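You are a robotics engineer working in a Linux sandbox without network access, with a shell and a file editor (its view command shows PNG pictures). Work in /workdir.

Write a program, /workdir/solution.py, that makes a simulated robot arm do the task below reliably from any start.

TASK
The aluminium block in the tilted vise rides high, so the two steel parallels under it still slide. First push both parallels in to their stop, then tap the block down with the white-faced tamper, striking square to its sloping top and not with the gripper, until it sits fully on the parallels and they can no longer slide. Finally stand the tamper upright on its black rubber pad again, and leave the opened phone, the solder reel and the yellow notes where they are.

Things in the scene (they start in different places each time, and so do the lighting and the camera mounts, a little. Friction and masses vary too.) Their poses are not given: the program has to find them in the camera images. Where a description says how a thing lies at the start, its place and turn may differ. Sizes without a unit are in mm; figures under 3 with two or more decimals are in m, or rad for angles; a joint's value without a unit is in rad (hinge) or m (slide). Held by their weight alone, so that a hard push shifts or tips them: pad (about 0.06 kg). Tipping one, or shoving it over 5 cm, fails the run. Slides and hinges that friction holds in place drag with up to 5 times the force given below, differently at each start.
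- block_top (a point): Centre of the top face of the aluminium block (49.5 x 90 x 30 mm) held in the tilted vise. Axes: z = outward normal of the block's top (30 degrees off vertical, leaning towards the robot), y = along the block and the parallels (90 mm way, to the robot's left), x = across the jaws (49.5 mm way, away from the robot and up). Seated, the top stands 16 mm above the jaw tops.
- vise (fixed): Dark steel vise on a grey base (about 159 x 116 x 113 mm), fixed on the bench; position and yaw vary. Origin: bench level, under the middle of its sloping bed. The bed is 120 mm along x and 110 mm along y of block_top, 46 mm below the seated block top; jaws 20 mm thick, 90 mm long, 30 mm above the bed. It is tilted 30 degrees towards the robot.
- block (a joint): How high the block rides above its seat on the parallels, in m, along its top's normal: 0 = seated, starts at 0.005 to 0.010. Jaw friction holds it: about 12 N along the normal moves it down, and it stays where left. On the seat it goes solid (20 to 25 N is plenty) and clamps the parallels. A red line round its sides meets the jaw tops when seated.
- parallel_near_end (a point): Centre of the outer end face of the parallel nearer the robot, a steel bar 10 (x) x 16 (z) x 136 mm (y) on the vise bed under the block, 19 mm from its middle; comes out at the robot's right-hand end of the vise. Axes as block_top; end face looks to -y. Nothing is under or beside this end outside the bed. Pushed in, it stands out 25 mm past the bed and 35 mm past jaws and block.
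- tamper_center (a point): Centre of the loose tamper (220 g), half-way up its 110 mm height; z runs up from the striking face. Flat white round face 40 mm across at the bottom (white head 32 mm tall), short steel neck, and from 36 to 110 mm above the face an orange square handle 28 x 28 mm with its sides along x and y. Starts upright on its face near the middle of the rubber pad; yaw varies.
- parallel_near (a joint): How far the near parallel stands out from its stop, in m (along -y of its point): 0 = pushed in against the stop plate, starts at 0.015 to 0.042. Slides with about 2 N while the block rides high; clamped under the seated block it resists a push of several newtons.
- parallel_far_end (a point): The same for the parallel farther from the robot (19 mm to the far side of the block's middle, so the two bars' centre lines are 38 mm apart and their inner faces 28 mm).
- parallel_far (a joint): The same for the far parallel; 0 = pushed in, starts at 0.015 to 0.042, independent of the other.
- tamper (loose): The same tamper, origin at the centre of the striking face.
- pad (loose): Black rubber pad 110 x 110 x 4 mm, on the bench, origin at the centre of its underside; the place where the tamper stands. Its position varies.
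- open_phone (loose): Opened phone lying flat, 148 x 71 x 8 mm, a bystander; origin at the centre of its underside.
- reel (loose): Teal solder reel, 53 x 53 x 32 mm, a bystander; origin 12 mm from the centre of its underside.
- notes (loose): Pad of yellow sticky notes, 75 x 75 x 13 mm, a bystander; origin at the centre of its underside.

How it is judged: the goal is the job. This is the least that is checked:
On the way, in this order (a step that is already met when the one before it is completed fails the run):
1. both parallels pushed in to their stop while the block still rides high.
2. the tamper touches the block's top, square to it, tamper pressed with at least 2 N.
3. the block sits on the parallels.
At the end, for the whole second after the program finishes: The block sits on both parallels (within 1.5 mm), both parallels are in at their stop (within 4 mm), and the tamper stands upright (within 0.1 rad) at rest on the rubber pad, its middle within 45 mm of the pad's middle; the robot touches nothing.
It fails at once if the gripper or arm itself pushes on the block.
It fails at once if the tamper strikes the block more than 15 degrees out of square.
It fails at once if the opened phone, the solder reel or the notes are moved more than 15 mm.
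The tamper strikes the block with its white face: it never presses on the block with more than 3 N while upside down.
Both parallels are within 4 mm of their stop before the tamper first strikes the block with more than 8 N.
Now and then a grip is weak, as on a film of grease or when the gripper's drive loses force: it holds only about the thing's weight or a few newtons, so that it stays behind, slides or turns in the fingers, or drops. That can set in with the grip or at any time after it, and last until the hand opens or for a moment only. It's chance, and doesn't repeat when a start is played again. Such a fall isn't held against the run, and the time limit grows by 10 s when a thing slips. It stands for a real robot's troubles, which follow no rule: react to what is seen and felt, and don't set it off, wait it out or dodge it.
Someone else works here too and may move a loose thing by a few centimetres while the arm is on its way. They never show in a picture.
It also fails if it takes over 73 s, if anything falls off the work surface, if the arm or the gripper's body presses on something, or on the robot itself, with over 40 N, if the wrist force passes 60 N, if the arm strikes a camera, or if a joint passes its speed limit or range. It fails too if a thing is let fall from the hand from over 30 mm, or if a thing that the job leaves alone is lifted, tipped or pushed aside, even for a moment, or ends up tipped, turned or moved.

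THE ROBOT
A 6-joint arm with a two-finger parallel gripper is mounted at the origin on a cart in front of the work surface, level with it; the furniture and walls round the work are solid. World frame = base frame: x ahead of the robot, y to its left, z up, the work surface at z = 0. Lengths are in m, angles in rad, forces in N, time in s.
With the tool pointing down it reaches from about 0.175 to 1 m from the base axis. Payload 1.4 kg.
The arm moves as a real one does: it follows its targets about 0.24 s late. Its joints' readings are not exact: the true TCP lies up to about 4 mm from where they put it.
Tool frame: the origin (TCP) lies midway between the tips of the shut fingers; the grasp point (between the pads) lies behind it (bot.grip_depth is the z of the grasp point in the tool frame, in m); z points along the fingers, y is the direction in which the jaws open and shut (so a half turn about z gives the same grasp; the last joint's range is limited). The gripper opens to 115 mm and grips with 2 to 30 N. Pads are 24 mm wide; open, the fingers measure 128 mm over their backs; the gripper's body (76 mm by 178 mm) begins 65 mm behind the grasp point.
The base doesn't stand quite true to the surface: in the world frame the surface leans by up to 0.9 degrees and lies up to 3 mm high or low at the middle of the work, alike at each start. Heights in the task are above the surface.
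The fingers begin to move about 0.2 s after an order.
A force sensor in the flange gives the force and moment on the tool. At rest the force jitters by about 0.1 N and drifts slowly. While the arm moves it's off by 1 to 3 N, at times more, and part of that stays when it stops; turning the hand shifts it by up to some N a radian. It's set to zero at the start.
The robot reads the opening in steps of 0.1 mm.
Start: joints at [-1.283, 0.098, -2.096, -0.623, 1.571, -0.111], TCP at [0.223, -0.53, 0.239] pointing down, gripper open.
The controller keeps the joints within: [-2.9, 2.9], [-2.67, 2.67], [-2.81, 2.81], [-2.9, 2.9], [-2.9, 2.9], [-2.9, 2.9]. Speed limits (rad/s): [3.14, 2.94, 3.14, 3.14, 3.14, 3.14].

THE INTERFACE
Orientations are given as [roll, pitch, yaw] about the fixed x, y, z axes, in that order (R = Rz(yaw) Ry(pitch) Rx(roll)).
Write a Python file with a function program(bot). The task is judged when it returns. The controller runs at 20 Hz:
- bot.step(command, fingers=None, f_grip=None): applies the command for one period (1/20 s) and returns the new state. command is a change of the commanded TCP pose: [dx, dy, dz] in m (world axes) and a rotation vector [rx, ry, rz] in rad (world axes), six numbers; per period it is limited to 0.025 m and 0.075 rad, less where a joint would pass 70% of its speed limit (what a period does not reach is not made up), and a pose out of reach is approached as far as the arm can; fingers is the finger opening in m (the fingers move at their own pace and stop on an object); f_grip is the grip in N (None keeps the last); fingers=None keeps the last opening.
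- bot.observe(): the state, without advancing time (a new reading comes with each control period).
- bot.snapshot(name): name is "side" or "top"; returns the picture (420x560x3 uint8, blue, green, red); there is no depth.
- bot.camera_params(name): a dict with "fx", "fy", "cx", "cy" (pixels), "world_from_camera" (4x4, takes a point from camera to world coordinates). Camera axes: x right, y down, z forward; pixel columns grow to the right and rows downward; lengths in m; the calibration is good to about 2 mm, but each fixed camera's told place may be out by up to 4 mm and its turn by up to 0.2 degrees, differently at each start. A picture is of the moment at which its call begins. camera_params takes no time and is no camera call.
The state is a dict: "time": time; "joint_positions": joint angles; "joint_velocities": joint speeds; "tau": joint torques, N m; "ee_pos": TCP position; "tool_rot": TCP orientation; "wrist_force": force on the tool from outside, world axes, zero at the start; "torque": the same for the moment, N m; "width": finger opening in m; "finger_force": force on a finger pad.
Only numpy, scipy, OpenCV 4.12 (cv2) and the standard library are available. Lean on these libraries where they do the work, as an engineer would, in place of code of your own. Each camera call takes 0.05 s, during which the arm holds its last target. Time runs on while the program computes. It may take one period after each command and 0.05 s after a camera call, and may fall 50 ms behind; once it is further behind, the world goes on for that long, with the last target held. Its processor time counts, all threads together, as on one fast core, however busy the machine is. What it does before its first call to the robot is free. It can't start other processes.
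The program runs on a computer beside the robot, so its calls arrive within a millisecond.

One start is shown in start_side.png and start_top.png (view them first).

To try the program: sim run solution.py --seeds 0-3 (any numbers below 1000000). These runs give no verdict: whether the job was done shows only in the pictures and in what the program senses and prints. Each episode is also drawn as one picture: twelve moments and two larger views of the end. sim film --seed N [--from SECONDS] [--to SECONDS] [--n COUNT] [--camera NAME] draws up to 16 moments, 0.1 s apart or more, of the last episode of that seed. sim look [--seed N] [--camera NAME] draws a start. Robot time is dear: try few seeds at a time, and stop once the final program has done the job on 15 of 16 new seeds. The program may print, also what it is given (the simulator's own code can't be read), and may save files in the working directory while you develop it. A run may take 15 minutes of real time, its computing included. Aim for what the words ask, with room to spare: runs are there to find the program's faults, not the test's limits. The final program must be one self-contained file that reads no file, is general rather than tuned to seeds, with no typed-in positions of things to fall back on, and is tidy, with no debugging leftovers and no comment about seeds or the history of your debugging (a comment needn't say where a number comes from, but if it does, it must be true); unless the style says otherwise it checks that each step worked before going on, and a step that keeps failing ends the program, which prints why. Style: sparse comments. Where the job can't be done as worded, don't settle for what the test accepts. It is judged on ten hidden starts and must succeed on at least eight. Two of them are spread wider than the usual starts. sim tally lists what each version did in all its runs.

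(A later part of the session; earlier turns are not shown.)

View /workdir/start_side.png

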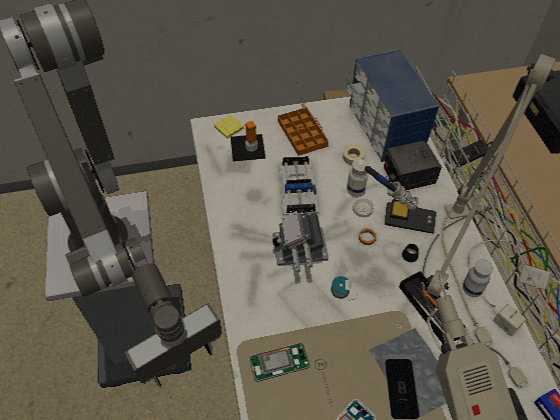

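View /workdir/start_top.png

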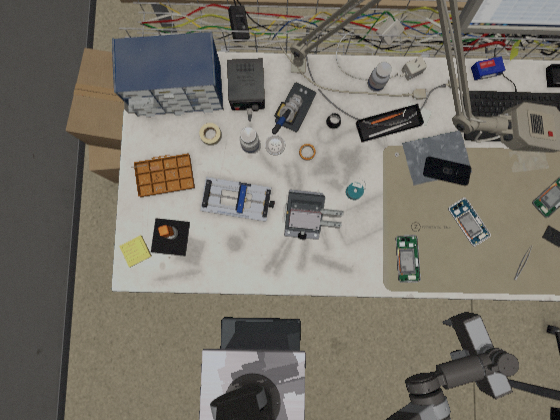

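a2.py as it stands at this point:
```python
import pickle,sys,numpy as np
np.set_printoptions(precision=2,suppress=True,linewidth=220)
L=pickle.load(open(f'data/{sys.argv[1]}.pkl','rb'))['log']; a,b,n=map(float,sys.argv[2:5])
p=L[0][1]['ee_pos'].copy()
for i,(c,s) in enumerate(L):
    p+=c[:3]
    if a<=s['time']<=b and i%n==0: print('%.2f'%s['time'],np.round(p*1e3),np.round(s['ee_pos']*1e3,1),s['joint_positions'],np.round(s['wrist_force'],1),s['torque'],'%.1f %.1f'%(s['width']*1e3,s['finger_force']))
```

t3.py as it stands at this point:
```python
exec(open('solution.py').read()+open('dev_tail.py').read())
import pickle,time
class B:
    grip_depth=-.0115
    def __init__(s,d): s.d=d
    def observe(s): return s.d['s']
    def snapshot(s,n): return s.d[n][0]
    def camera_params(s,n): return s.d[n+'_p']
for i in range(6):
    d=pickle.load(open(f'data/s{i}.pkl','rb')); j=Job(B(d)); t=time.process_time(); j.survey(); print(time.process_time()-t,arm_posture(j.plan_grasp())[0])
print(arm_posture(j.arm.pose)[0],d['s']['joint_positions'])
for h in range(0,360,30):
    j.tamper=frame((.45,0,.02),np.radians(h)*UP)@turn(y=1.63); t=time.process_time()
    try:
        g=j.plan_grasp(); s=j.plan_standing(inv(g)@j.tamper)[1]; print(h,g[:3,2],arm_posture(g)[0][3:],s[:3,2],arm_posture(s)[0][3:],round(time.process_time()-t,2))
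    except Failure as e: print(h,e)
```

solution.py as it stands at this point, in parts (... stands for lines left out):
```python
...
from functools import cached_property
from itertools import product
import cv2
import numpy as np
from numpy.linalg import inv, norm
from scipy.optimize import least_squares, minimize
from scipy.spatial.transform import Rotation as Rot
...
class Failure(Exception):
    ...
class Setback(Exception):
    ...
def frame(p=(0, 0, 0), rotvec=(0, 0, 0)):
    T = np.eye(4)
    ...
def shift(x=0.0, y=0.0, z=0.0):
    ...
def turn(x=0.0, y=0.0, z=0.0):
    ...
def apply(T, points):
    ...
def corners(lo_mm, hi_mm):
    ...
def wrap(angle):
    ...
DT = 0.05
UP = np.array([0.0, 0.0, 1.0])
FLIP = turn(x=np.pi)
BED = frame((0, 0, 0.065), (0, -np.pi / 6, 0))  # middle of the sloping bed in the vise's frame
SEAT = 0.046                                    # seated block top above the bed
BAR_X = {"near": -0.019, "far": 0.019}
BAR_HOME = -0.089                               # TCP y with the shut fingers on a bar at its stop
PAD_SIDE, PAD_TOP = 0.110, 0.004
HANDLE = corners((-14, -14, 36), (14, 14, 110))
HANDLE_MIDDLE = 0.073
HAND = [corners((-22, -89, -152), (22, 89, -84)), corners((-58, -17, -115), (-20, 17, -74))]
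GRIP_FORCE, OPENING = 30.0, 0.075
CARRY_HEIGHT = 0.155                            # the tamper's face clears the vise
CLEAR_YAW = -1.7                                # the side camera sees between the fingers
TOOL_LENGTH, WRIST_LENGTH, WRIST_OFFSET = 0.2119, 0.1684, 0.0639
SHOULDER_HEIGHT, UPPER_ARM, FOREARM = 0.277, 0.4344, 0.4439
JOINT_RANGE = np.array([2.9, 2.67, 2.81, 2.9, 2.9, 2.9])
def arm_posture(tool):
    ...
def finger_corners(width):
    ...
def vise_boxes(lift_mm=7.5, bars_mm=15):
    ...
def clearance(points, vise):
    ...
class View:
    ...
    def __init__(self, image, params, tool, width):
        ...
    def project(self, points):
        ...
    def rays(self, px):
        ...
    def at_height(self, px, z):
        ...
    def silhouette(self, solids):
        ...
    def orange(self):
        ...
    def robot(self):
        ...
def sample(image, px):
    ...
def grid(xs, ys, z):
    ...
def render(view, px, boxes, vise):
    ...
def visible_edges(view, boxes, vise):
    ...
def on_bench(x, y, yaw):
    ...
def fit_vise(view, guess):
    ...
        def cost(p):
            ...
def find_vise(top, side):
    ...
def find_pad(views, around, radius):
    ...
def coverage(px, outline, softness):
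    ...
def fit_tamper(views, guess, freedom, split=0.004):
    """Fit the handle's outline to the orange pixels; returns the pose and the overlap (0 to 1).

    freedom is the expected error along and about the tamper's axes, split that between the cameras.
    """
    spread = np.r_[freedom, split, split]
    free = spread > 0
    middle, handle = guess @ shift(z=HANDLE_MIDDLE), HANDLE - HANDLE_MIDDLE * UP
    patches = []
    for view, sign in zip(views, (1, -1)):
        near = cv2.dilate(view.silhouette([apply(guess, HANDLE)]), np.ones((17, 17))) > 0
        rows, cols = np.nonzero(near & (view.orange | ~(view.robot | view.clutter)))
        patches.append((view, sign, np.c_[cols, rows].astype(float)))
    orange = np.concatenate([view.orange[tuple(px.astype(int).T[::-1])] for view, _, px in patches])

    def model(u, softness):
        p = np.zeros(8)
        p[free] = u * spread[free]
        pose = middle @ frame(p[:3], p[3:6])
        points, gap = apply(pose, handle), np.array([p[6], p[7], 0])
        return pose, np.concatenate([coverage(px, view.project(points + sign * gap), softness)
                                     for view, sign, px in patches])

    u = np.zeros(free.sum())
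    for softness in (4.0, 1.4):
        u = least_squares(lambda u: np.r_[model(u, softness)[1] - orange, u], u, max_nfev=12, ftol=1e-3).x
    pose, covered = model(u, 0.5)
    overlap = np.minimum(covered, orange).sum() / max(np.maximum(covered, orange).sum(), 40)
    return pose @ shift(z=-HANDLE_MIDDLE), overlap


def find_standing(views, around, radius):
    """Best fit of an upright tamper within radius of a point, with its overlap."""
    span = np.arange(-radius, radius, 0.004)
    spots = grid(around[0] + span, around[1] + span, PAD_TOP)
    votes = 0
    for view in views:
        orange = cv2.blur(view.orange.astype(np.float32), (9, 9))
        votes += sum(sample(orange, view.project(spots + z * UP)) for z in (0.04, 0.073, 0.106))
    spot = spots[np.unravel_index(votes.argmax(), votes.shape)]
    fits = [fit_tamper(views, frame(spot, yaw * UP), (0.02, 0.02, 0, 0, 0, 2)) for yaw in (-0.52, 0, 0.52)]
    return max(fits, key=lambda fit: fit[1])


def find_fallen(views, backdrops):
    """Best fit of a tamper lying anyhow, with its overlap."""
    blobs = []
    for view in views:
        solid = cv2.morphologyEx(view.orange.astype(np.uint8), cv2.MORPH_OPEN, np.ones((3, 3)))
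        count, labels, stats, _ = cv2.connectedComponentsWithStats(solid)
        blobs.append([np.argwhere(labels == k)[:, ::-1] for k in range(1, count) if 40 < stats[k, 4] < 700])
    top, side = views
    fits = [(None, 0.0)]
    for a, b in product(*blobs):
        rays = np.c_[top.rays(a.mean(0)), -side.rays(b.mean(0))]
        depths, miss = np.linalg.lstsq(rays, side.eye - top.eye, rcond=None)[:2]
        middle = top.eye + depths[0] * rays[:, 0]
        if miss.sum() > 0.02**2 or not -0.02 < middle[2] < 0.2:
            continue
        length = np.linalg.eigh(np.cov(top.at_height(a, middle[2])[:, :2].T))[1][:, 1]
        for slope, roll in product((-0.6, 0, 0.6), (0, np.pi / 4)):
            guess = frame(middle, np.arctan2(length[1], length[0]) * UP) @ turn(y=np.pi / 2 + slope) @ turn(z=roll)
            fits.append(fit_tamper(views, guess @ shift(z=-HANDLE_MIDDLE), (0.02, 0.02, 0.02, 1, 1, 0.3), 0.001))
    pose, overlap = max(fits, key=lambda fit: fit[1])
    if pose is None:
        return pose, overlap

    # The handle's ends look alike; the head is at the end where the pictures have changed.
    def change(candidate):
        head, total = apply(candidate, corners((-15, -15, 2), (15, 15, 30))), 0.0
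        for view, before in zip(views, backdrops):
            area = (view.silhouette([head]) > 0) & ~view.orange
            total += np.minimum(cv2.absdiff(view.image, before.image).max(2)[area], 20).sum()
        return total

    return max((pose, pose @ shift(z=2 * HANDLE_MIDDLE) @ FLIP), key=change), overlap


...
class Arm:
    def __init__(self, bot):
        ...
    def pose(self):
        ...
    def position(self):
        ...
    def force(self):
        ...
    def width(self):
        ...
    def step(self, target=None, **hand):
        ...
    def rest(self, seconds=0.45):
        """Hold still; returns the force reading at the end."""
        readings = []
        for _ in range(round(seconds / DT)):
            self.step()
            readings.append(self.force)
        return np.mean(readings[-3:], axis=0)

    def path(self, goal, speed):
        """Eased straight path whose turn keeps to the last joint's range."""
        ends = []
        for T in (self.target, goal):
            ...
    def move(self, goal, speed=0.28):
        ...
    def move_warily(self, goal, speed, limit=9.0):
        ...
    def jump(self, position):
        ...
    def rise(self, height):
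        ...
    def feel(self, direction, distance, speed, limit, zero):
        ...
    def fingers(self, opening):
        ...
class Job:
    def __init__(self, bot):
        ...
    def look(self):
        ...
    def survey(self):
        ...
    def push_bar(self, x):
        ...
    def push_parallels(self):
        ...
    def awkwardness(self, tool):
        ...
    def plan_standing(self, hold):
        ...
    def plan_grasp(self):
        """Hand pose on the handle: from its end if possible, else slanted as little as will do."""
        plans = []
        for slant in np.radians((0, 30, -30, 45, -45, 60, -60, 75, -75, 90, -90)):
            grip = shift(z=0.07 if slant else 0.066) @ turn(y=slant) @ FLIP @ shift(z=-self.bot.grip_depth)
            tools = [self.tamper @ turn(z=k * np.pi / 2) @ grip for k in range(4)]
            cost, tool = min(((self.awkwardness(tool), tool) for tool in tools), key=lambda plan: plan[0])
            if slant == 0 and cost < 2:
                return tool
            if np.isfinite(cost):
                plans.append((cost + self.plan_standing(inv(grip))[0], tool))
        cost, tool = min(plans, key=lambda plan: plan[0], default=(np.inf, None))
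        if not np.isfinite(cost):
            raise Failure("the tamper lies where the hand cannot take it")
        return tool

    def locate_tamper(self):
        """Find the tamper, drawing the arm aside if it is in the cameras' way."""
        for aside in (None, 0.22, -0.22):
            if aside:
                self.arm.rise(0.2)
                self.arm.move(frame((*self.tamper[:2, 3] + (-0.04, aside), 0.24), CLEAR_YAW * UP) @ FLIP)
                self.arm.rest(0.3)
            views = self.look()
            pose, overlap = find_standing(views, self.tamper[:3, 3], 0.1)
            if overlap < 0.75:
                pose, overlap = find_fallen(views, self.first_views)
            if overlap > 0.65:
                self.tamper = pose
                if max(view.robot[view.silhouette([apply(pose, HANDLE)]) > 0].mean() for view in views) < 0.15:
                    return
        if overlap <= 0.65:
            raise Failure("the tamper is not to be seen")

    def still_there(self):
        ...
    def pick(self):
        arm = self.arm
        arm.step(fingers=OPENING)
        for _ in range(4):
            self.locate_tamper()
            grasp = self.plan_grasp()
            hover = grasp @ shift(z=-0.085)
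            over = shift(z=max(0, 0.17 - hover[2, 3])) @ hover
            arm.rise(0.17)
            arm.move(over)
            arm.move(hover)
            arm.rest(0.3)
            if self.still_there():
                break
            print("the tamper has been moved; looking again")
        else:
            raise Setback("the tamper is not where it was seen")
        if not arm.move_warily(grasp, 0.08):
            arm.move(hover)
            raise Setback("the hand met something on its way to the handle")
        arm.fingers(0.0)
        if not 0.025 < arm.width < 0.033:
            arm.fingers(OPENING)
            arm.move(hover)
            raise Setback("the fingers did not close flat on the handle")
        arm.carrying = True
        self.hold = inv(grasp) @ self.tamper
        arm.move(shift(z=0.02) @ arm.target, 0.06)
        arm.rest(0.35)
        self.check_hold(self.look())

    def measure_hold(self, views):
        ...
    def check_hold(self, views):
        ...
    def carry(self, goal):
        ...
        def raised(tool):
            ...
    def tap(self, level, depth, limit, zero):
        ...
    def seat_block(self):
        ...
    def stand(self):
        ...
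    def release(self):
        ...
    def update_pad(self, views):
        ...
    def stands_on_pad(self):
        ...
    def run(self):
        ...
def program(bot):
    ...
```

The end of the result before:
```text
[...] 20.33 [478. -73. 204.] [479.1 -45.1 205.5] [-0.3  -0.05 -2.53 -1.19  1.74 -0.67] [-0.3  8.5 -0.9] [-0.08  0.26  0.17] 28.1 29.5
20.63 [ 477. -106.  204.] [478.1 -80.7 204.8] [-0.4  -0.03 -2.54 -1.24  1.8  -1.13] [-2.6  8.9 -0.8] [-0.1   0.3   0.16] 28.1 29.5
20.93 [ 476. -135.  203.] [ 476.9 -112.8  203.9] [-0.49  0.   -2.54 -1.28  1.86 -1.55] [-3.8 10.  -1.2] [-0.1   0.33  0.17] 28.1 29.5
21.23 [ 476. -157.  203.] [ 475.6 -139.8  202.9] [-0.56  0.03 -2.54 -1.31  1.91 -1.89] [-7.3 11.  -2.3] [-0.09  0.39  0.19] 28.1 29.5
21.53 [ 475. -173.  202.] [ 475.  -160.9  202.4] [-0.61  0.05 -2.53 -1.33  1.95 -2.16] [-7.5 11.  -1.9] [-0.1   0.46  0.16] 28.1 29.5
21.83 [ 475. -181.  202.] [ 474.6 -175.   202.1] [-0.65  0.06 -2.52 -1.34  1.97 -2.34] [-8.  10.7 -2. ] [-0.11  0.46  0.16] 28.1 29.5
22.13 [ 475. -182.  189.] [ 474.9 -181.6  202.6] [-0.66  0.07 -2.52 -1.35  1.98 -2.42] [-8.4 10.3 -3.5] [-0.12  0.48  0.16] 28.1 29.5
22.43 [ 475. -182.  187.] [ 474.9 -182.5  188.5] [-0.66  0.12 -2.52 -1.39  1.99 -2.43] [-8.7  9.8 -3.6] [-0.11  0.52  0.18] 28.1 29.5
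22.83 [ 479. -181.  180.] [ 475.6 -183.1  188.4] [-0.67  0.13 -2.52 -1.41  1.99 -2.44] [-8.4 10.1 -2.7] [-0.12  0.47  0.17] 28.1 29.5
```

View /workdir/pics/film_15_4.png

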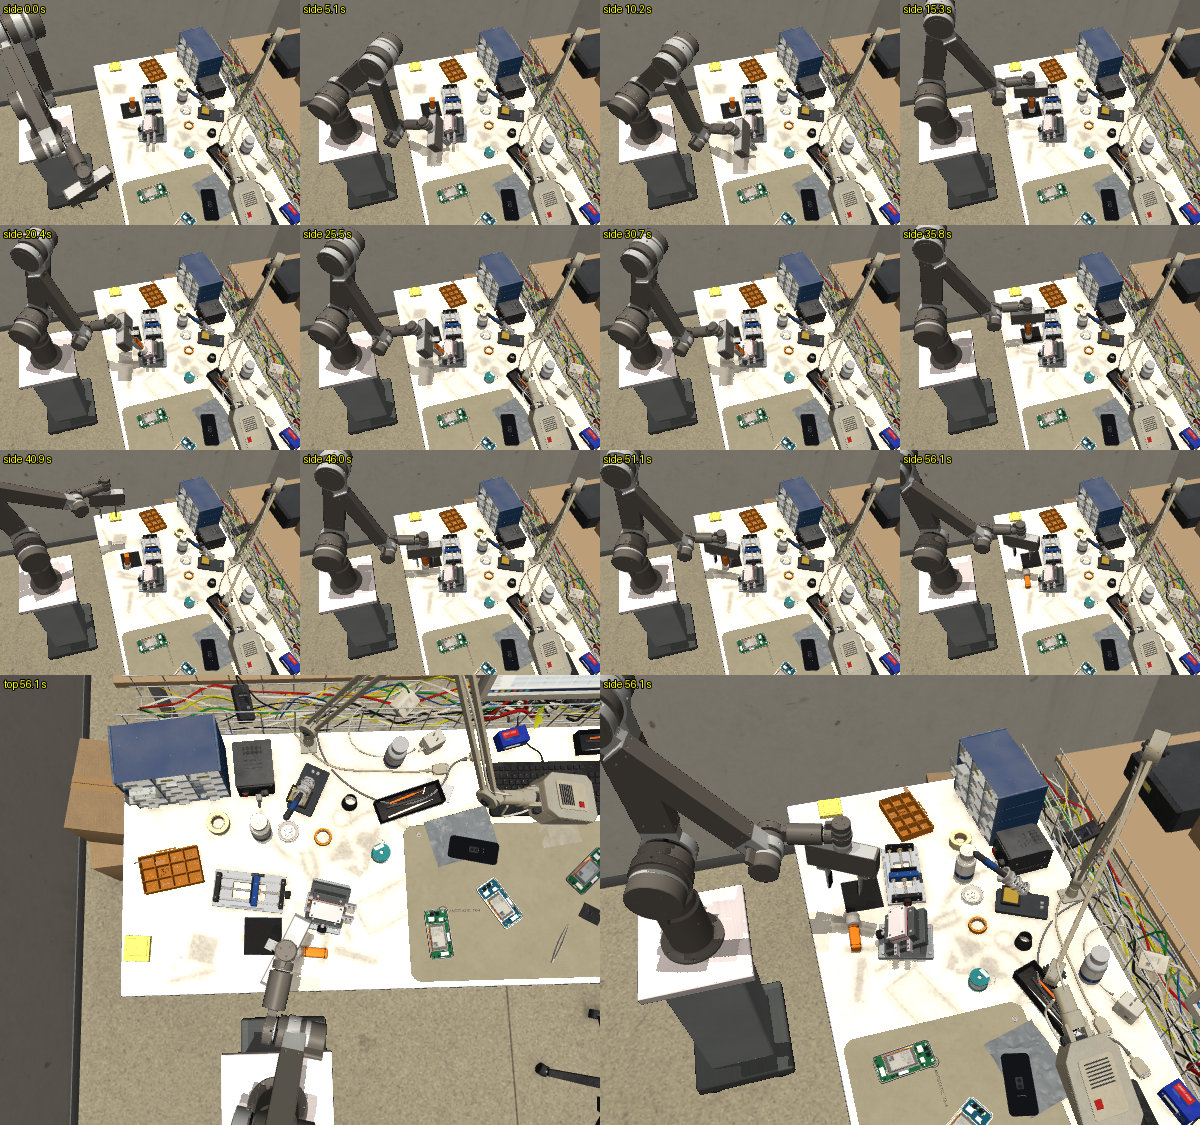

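```bash
cd /workdir; cat > ed.py <<'E'
def sub(*pairs):
    s=open('/workdir/solution.py').read()
    for a,b in zip(pairs[::2],pairs[1::2]):
        assert s.count(a)==1,(s.count(a),a)
        s=s.replace(a,b)
    open('/workdir/solution.py','w').write(s)
E
python3 - <<'E'
from ed import sub
sub('''                return tool
            if np.isfinite(cost):
                plans.append((cost + self.plan_standing(inv(grip))[0], tool))
        cost, tool = min(plans, key=lambda plan: plan[0], default=(np.inf, None))''','''                return tool, inv(grip)
            if np.isfinite(cost):
                cost += self.plan_standing(inv(grip))[0]
            plans.append((cost, tool, inv(grip)))
        cost, tool, hold = min(plans, key=lambda plan: plan[0])''',
'''cannot take it")
        return tool''','''cannot take it")
        return tool, hold''',
'"""Hand pose on the handle:','"""Hand pose and hold on the handle:',
'grasp = self.plan_grasp()','grasp, self.hold = self.plan_grasp()',
'''        self.hold = inv(grasp) @ self.tamper
''','',
'''            readings.append(self.force)
''','''            readings.append(self.force)
        # What the controller cut from a command is lost, so a standing arm says where the target is.
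        error = inv(self.pose) @ self.target - np.eye(4)
        standing = seconds >= 0.3 and np.abs(self.state["joint_velocities"]).max() < 0.03
        if standing and (norm(error[:3, 3]) > 0.008 or norm(error[:3, :3]) > 0.06):
            self.target = self.pose
''',
'''def find_standing(''','''def handle_yaw(views, pose):
    """Yaw correction for an upright tamper, from the brightly lit end of its handle."""
    patches = []
    for view in views:
        near = cv2.dilate(view.silhouette([apply(pose, HANDLE[1::2])]), np.ones((7, 7))) > 0
        rows, cols = np.nonzero(near & ~(view.robot | view.clutter))
        blue, _, red = view.image[rows, cols].T.astype(float)
        patches.append((view, np.c_[cols, rows].astype(float), red - blue))

    def misfit(p):
        residuals = [5 * p[1:]]
        for (view, px, tint), slide in zip(patches, p[1:].reshape(2, 2)):
            outline = view.project(apply(pose @ turn(z=p[0]), HANDLE)) + slide
            parts = np.c_[coverage(px, outline, 1.4), coverage(px, outline[1::2], 1.4), np.ones(len(px))]
            residuals.append(parts @ np.linalg.lstsq(parts, tint, rcond=None)[0] - tint)
        return np.concatenate(residuals)

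    fits = [least_squares(misfit, [yaw, 0, 0, 0, 0], x_scale=[0.3, 1, 1, 1, 1], max_nfev=12) for yaw in (-0.3, 0.3)]
    return min(fits, key=lambda fit: fit.cost).x[0]


def find_standing(''',
'''for yaw in (-0.52, 0, 0.52)]
    return max(fits, key=lambda fit: fit[1])''','''for yaw in (-0.52, 0, 0.52)]
    pose, overlap = max(fits, key=lambda fit: fit[1])
    return pose @ turn(z=handle_yaw(views, pose)), overlap''',
'''        for slope, roll in product((-0.6, 0, 0.6), (0, np.pi / 4)):
            guess = frame(middle, np.arctan2(length[1], length[0]) * UP) @ turn(y=np.pi / 2 + slope) @ turn(z=roll)
            fits.append(fit_tamper(views, guess @ shift(z=-HANDLE_MIDDLE), (0.02, 0.02, 0.02, 1, 1, 0.3), 0.001))
''','''        level = turn(z=np.arctan2(length[1], length[0])) @ turn(y=np.pi / 2)
        flat = shift(*middle[:2], 0.018) @ level @ shift(z=-HANDLE_MIDDLE)
        fits.append(fit_tamper(views, flat, (0, 0.02, 0.02, 1, 0, 0)))
        if fits[-1][1] > 0.78 and middle[2] < 0.032:
            continue
        for slope, roll in product((-0.6, 0, 0.6), (0, np.pi / 4)):
            guess = frame(middle) @ level @ turn(y=slope) @ turn(z=roll) @ shift(z=-HANDLE_MIDDLE)
            fits.append(fit_tamper(views, guess, (0.02, 0.02, 0.02, 1, 1, 0.3), 0.001))
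''',
'''            if overlap < 0.75:
                pose, overlap = find_fallen(views, self.first_views)
''','''            if overlap < 0.8:
                pose, overlap = max((pose, overlap), find_fallen(views, self.first_views), key=lambda fit: fit[1])
''',
'''    pose, covered = model(u, 0.5)
''','''    u[-2:] = np.clip(u[-2:], -0.006 / split, 0.006 / split)
    pose, covered = model(u, 0.5)
''')
E
cat > t4.py <<'E'
exec(open('solution.py').read()+open('dev_tail.py').read())
import pickle,time,sys
class B:
    grip_depth=-.0115
    def __init__(s,n): s.L=pickle.load(open(f'data/{n}.pkl','rb')); s.k=0
    def v(s,n): return s.L['pics'][s.k][1][n=='side']
    def observe(s): T=s.v('top')[2]; return dict(ee_pos=T[:3,3],tool_rot=Rot.from_matrix(T[:3,:3]).as_euler('xyz'),width=s.v('top')[3])
    def snapshot(s,n): return s.v(n)[0]
    def camera_params(s,n): return s.v(n)[1]
def load(n):
    b=B(n); j=Job(b); j.survey(); return j
def at(j,k): j.bot.k=k; j.arm.state=j.bot.observe(); return j.look()
if __name__=='__main__':
  for n in 'r_415286 r_417529 r_402112 r_417584 r_393165 r_419303'.split():
    j=load(n); find_standing(at(j,-1),j.pad,.1)
  t=time.process_time(); j.tamper=find_fallen(at(j,-1),j.first_views)[0]; print(time.process_time()-t); print(j.plan_grasp())
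E
python3 t4.py | grep -v 'vise\|pad'
```

```text
  0.0 find_standing [0.4704 0.2937] 0.25 0.86
  0.0 find_standing [0.4756 0.2778] -0.06 0.89
  0.0 find_standing [0.4854 0.1778] 1.19 0.88
  0.0 find_standing [0.4743 0.1963] -0.13 0.90
  0.0 find_standing [0.5182 0.2344] -0.92 0.85
  0.0 find_standing [0.5118 0.237 ] -0.19 0.86
  0.0 find_standing [0.509  0.1869] -0.16 0.83
  0.0 find_standing [0.4802 0.17  ] -0.14 0.87
  0.0 find_standing [0.3983 0.1713] -0.31 0.84
  0.0 find_standing [0.4146 0.1616] -0.24 0.86
  0.0 find_standing [0.4923 0.024 ] -0.14 0.84
  0.0 find_standing [ 0.4228 -0.0723] 1.32 0.04
  0.0 find_fallen (array([ 0.4373, -0.0454,  0.018 ]), array([-0.1099, -0.9939, -0.    ]), array([-1., -0.])) 0.91
0.04641965999999975
Traceback (most recent call last):
  File "/workdir/t4.py", line 16, in <module>
    t=time.process_time(); j.tamper=find_fallen(at(j,-1),j.first_views)[0]; print(time.process_time()-t); print(j.plan_grasp())
                                                                                                                ~~~~~~~~~~~~^^
  File "<string>", line 600, in plan_grasp
Failure: the tamper lies where the hand cannot take it
```

```bash
cd /workdir; cat solution.py dev_tail.py > dev.py; sim run dev.py --seeds 6-15 > o.txt; grep -v 'drawn\|printed\|find_vise' o.txt | sed 's/(forces smoothed.*limit)//'
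```

```text
seed 6: ran (11.95 s, 0.85 s of it while the program computed)
  peaks : {'wrist_N': 24.26, 'joint_speed': 0.34}
    r_401828
      0.0 find_pad [0.4479 0.1118 0.004 ]
      0.0 find_standing [0.4484 0.1175] -0.08 0.80
      6.1 push_bar -88.5
      9.7 push_bar -88.4
     10.3 find_standing [0.4484 0.1175] -0.08 0.79
     10.3 find_fallen (array([0.4457, 0.1114, 0.1422]), array([ 0.0499,  0.133 , -0.9899]), array([-0.1328, -0.0505])) 0.91
    stopped: the tamper lies where the hand cannot take it
    taps 
seed 7: ran (31.82 s, 0.82 s of it while the program computed)
  peaks : {'wrist_N': 45.86, 'joint_speed': 0.6}
    r_419343
      0.0 find_pad [0.4932 0.1048 0.004 ]
      0.0 find_standing [0.4996 0.1059] -0.26 0.86
      6.1 push_bar -88.4
      9.7 push_bar -88.3
     10.2 find_standing [0.4999 0.1061] -0.27 0.85
     13.1 fit_tamper [-1.3 -0.5  0. ] turn 0.00 ov 0.86
     16.0 fit_tamper [ 0.2 -2.1  4.4] turn -0.04 ov 0.98
     16.0 pick w 27.9 f 29.8
     18.2 fit_tamper [-0.2  0.4  3.5] turn 0.03 ov 0.97
     24.1 seat_block sunk 7.6
     26.2 find_pad [0.4932 0.1048 0.004 ]
     26.2 fit_tamper [ 0.  -1.7  3.1] turn -0.02 ov 0.94
     30.0 release [0.495  0.1035 0.0051]
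     30.3 find_pad [0.4932 0.1048 0.004 ]
     30.3 find_standing [0.4914 0.1026] -0.14 0.85
    done: parallels home, block seated, tamper on its pad
    taps 6.1/11N 3.0/11N 1.5/30N 1.4/26N 1.4/27N
seed 8: ran (34.58 s, 0.88 s of it while the program computed)
  peaks : {'wrist_N': 35.88, 'joint_speed': 0.6}
    r_392056
      0.0 find_pad [0.45   0.0758 0.004 ]
      0.0 find_standing [0.4473 0.0678] 0.87 0.75
      6.7 push_bar -84.1
     10.7 push_bar -83.7
     11.2 find_standing [0.4472 0.0682] -0.61 0.76
     11.2 find_fallen None 0.00
     14.8 fit_tamper [ 0.2 -1.3  0. ] turn 0.00 ov 0.83
     17.7 fit_tamper [-0.3  0.1  2.9] turn -0.01 ov 0.96
     17.7 pick w 28.1 f 29.7
     20.0 fit_tamper [-1.  -1.2  6.5] turn -0.02 ov 0.93
     26.9 seat_block sunk 7.2
     29.0 find_pad [0.45   0.0758 0.004 ]
     29.0 fit_tamper [ 0.2 -0.4  3.1] turn 0.01 ov 0.96
     32.7 release [0.4504 0.0749 0.005 ]
     33.0 find_pad [0.45   0.0758 0.004 ]
     33.0 find_standing [0.4464 0.0738] -0.1 0.87
    done: parallels home, block seated, tamper on its pad
    taps 5.6/12N 3.4/11N 1.1/11N 0.5/29N 0.5/25N 0.5/32N
seed 9: ran (36.2 s, 0.85 s of it while the program computed)
  peaks : {'wrist_N': 34.31, 'joint_speed': 0.63}
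    r_389491
      0.0 find_pad [0.4676 0.2564 0.004 ]
      0.0 find_standing [0.4843 0.272 ] -0.03 0.87
      6.2 push_bar -91.9
      9.5 push_bar -91.7
     10.1 find_standing [0.4842 0.2722] -0.03 0.87
     13.4 fit_tamper [0.  0.7 0. ] turn 0.00 ov 0.88
     16.3 fit_tamper [ 0.4 -2.3  1.6] turn 0.07 ov 0.95
     16.3 pick w 28.1 f 29.5
     19.6 fit_tamper [-1.7  0.9  4.9] turn -0.01 ov 0.95
     27.4 seat_block sunk 8.7
     30.6 find_pad [0.4646 0.2564 0.004 ]
     30.6 fit_tamper [ 0.4 -1.4  3.7] turn 0.04 ov 0.97
     34.4 release [0.4682 0.2558 0.0051]
     34.7 find_pad [0.4676 0.2564 0.004 ]
     34.7 find_standing [0.4657 0.2562] 0.13 0.86
    done: parallels home, block seated, tamper on its pad
    taps 10.8/11N 8.8/11N 6.8/10N 4.8/11N 4.0/20N 3.9/25N 3.9/25N
seed 10: ran (2.02 s, 0.62 s of it while the program computed)
  peaks : {'wrist_N': 0.02, 'joint_speed': 0.0}
    r_405633
      0.0 find_pad None
    stopped: the rubber pad is not to be seen
    taps 
seed 11: ran (31.21 s, 0.86 s of it while the program computed)
  peaks : {'wrist_N': 35.4, 'joint_speed': 0.62}
    r_395102
      0.0 find_pad [0.4181 0.1017 0.004 ]
      0.0 find_standing [0.4151 0.116 ] 0.36 0.84
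      6.1 push_bar -87.5
      9.8 push_bar -87.5
     10.3 find_standing [0.415  0.1158] 0.37 0.85
     12.4 fit_tamper [0.3 0.3 0. ] turn 0.00 ov 0.83
     15.3 fit_tamper [-0.7 -3.2  4. ] turn -0.01 ov 0.94
     15.3 pick w 27.9 f 29.9
     17.5 fit_tamper [ 1.5 -2.1  5.7] turn -0.02 ov 0.93
     23.8 seat_block sunk 6.2
     25.6 find_pad None
     25.6 fit_tamper [ 0.6 -4.3  4.1] turn -0.06 ov 0.95
     29.4 release [0.42   0.0976 0.005 ]
     29.7 find_pad None
     29.7 find_standing [0.4132 0.0942] -0.1 0.89
    done: parallels home, block seated, tamper on its pad
    taps 4.2/11N 1.8/13N 0.3/26N 0.2/29N 0.2/27N
seed 12: ran (34.96 s, 0.91 s of it while the program computed)
  peaks : {'wrist_N': 32.01, 'joint_speed': 0.59}
    r_398815
      0.0 find_pad [0.4863 0.1273 0.004 ]
      0.0 find_standing [0.4968 0.1488] -0.39 0.83
      6.3 push_bar -88.4
     10.0 push_bar -88.2
     10.6 find_standing [0.497  0.1492] -0.37 0.83
     13.5 fit_tamper [-1.4  0.1  0. ] turn 0.00 ov 0.86
     16.4 fit_tamper [ 1.3 -5.1  2.2] turn 0.03 ov 0.91
     16.4 pick w 27.8 f 30.0
     19.0 fit_tamper [-0.8 -3.   6.3] turn 0.02 ov 0.93
     26.9 seat_block sunk 8.3
     29.4 find_pad [0.4863 0.1273 0.004 ]
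     29.4 fit_tamper [-0.  -3.9  2.1] turn 0.02 ov 0.95
     33.1 release [0.4869 0.1266 0.0052]
     33.4 find_pad [0.4863 0.1273 0.004 ]
     33.4 find_standing [0.4821 0.1285] -0.13 0.86
    done: parallels home, block seated, tamper on its pad
    taps 7.3/11N 5.5/12N 3.7/12N 1.8/11N 0.9/22N 0.9/25N 0.8/27N
seed 13: ran (34.28 s, 0.88 s of it while the program computed)
  peaks : {'wrist_N': 30.56, 'joint_speed': 0.62}
    r_416900
      0.0 find_pad [0.4444 0.2407 0.004 ]
      0.0 find_standing [0.4586 0.2537] -0.42 0.85
      6.2 push_bar -87.7
      9.9 push_bar -87.4
     10.4 find_standing [0.4587 0.2541] -0.36 0.85
     13.6 fit_tamper [-0.4  1.2  0. ] turn 0.00 ov 0.90
     16.5 fit_tamper [-0.1 -2.4 -0.4] turn 0.08 ov 0.93
     16.5 pick w 27.9 f 29.9
     19.6 fit_tamper [-0.8 -1.2  5. ] turn 0.01 ov 0.95
     25.8 seat_block sunk 5.3
     28.8 find_pad [0.4444 0.2407 0.004 ]
     28.8 fit_tamper [-0.1 -1.7  0.6] turn 0.08 ov 0.95
     32.5 release [0.4451 0.2403 0.0066]
     32.8 find_pad [0.4444 0.2407 0.004 ]
     32.8 find_standing [0.4421 0.2433] -0.26 0.88
    done: parallels home, block seated, tamper on its pad
    taps 7.4/11N 5.4/11N 4.1/20N 4.1/24N 4.0/25N
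seed 14: ran (36.37 s, 0.92 s of it while the program computed)
  peaks : {'wrist_N': 31.08, 'joint_speed': 0.61}
    r_393132
      0.0 find_pad [0.4301 0.1786 0.004 ]
      0.0 find_standing [0.4302 0.1741] -0.83 0.85
      6.6 push_bar -89.0
     10.2 push_bar -88.8
     10.7 find_standing [0.4305 0.1745] -0.85 0.86
     14.6 fit_tamper [-0.6  0.9  0. ] turn 0.00 ov 0.85
     17.5 fit_tamper [ 0.6 -1.   2.7] turn 0.02 ov 0.94
     17.5 pick w 27.9 f 29.8
     20.1 fit_tamper [-2.4 -2.1  8.6] turn 0.04 ov 0.96
     28.3 seat_block sunk 5.8
     30.8 find_pad [0.4301 0.1786 0.004 ]
     30.8 fit_tamper [-0.2 -3.6  2.3] turn 0.09 ov 0.97
     34.5 release [0.4306 0.1779 0.0051]
     34.9 find_pad [0.4301 0.1786 0.004 ]
     34.9 find_standing [0.4256 0.1809] -0.08 0.89
    done: parallels home, block seated, tamper on its pad
    taps 5.8/11N 4.2/11N 2.6/12N 1.6/16N 1.4/21N 1.3/26N 1.3/27N
seed 15: stopped at 12.10 s: the arm or the gripper's body pressed on something with over 40 N (12.1 s, 0.95 s of it while the program computed)
  peaks : {'wrist_N': 54.04, 'joint_speed': 0.67}
    r_395501
      0.0 find_pad [0.4259 0.0397 0.004 ]
      0.0 find_standing [0.4341 0.0369] 0.36 0.80
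      6.2 push_bar -88.4
      9.9 push_bar -88.1
     10.4 find_standing [0.4342 0.0366] 0.38 0.80
     10.4 find_fallen (array([0.4324, 0.034 , 0.1411]), array([ 0.0301,  0.0965, -0.9949]), array([-0.0614,  0.0803])) 0.86
    taps 
10 run
```

```bash
cd /workdir; python3 a2.py r_395501 10 13 3; python3 a2.py r_419343 19 30 1 | awk '{print}' > /tmp/l; python3 - <<'E'
from t4 import *
L=pickle.load(open('data/r_419343.pkl','rb'))['log']; print([(round(s['time'],2),round(norm(s['wrist_force']))) for c,s in L if norm(s['wrist_force'])>30])
r=[]
for n,k in(('r_405633',0),('r_395102',-1),('r_392056',0)):
    p=pickle.load(open(f'data/{n}.pkl','rb'))['pics'][k][1]; r.append(np.vstack([p[0][0],p[1][0]]))
    print([np.percentile(cv2.cvtColor(q[0],6),90) for q in p])
cv2.imwrite('pics/m.png',np.hstack(r))
E
```

View /workdir/pics/m.png

```text
10.02 [ 490. -425.   93.] [ 493.8 -416.1   73.4] [-0.9   0.69 -2.18 -1.75  1.87 -0.55] [-2.   0.1 -0.9] [0.03 0.19 0.  ] 0.4 0.0
10.17 [ 490. -425.  142.] [ 489.9 -422.3   80.5] [-0.91  0.66 -2.18 -1.7   1.87 -0.56] [-2.9 -1.6 -2. ] [0.08 0.22 0.02] 0.4 0.0
10.32 [ 490. -425.  177.] [ 490.  -425.1  116. ] [-0.91  0.57 -2.19 -1.62  1.87 -0.57] [-3.2 -0.4 -1.6] [0.07 0.21 0.03] 0.4 0.0
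10.80 [ 490. -424.  180.] [ 489.8 -425.5  177.7] [-0.91  0.42 -2.2  -1.48  1.87 -0.57] [-3.   0.3 -0.8] [0.05 0.16 0.04] 30.6 0.0
10.95 [ 488. -411.  180.] [ 489.4 -425.2  178.5] [-0.91  0.41 -2.2  -1.48  1.87 -0.57] [-3.1 -0.4 -0.2] [0.06 0.17 0.03] 54.5 0.0
11.10 [ 483. -384.  179.] [ 488.4 -418.7  181.2] [-0.91  0.41 -2.22 -1.53  1.87 -0.55] [-2.8 -0.8 -0.6] [0.08 0.16 0.01] 73.2 0.0
11.25 [ 477. -343.  178.] [ 486.  -399.3  182.4] [-0.88  0.42 -2.27 -1.65  1.85 -0.51] [-2.6  0.5  0.3] [0.08 0.18 0.02] 74.9 0.0
11.40 [ 470. -291.  178.] [ 481.8 -366.5  181.2] [-0.84  0.45 -2.35 -1.85  1.8  -0.43] [-1.3 -1.6 -1.7] [0.12 0.23 0.01] 75.1 0.0
11.55 [ 461. -232.  176.] [ 476.2 -321.7  178.9] [-0.76  0.51 -2.43 -2.11  1.71 -0.33] [-1.5  0.7  0.7] [0.18 0.23 0.01] 75.1 0.0
11.70 [ 451. -169.  175.] [ 469.6 -267.4  176.1] [-0.63  0.62 -2.49 -2.4   1.56 -0.2 ] [-1.9 -1.2 -0.5] [0.24 0.27 0.01] 75.1 0.0
11.85 [ 441. -104.  174.] [ 462.  -206.8  173. ] [-0.45  0.75 -2.52 -2.65  1.33 -0.05] [-3.  -1.6 -1. ] [0.34 0.28 0.03] 75.1 0.0
12.00 [432. -43. 173.] [ 453.2 -145.   170.2] [-0.22  0.87 -2.51 -2.8   1.03  0.11] [-3.2 -2.  -0.9] [0.36 0.32 0.02] 75.1 0.0
[(22.32, 30), (22.37, 34), (22.42, 33), (22.97, 43), (23.02, 48), (23.07, 32), (23.57, 46), (23.62, 50), (23.67, 32), (28.47, 38), (28.52, 42), (28.57, 39)]
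[np.float64(179.0), np.float64(147.0)]
[np.float64(168.0), np.float64(153.0)]
[np.float64(182.0), np.float64(160.0)]
```

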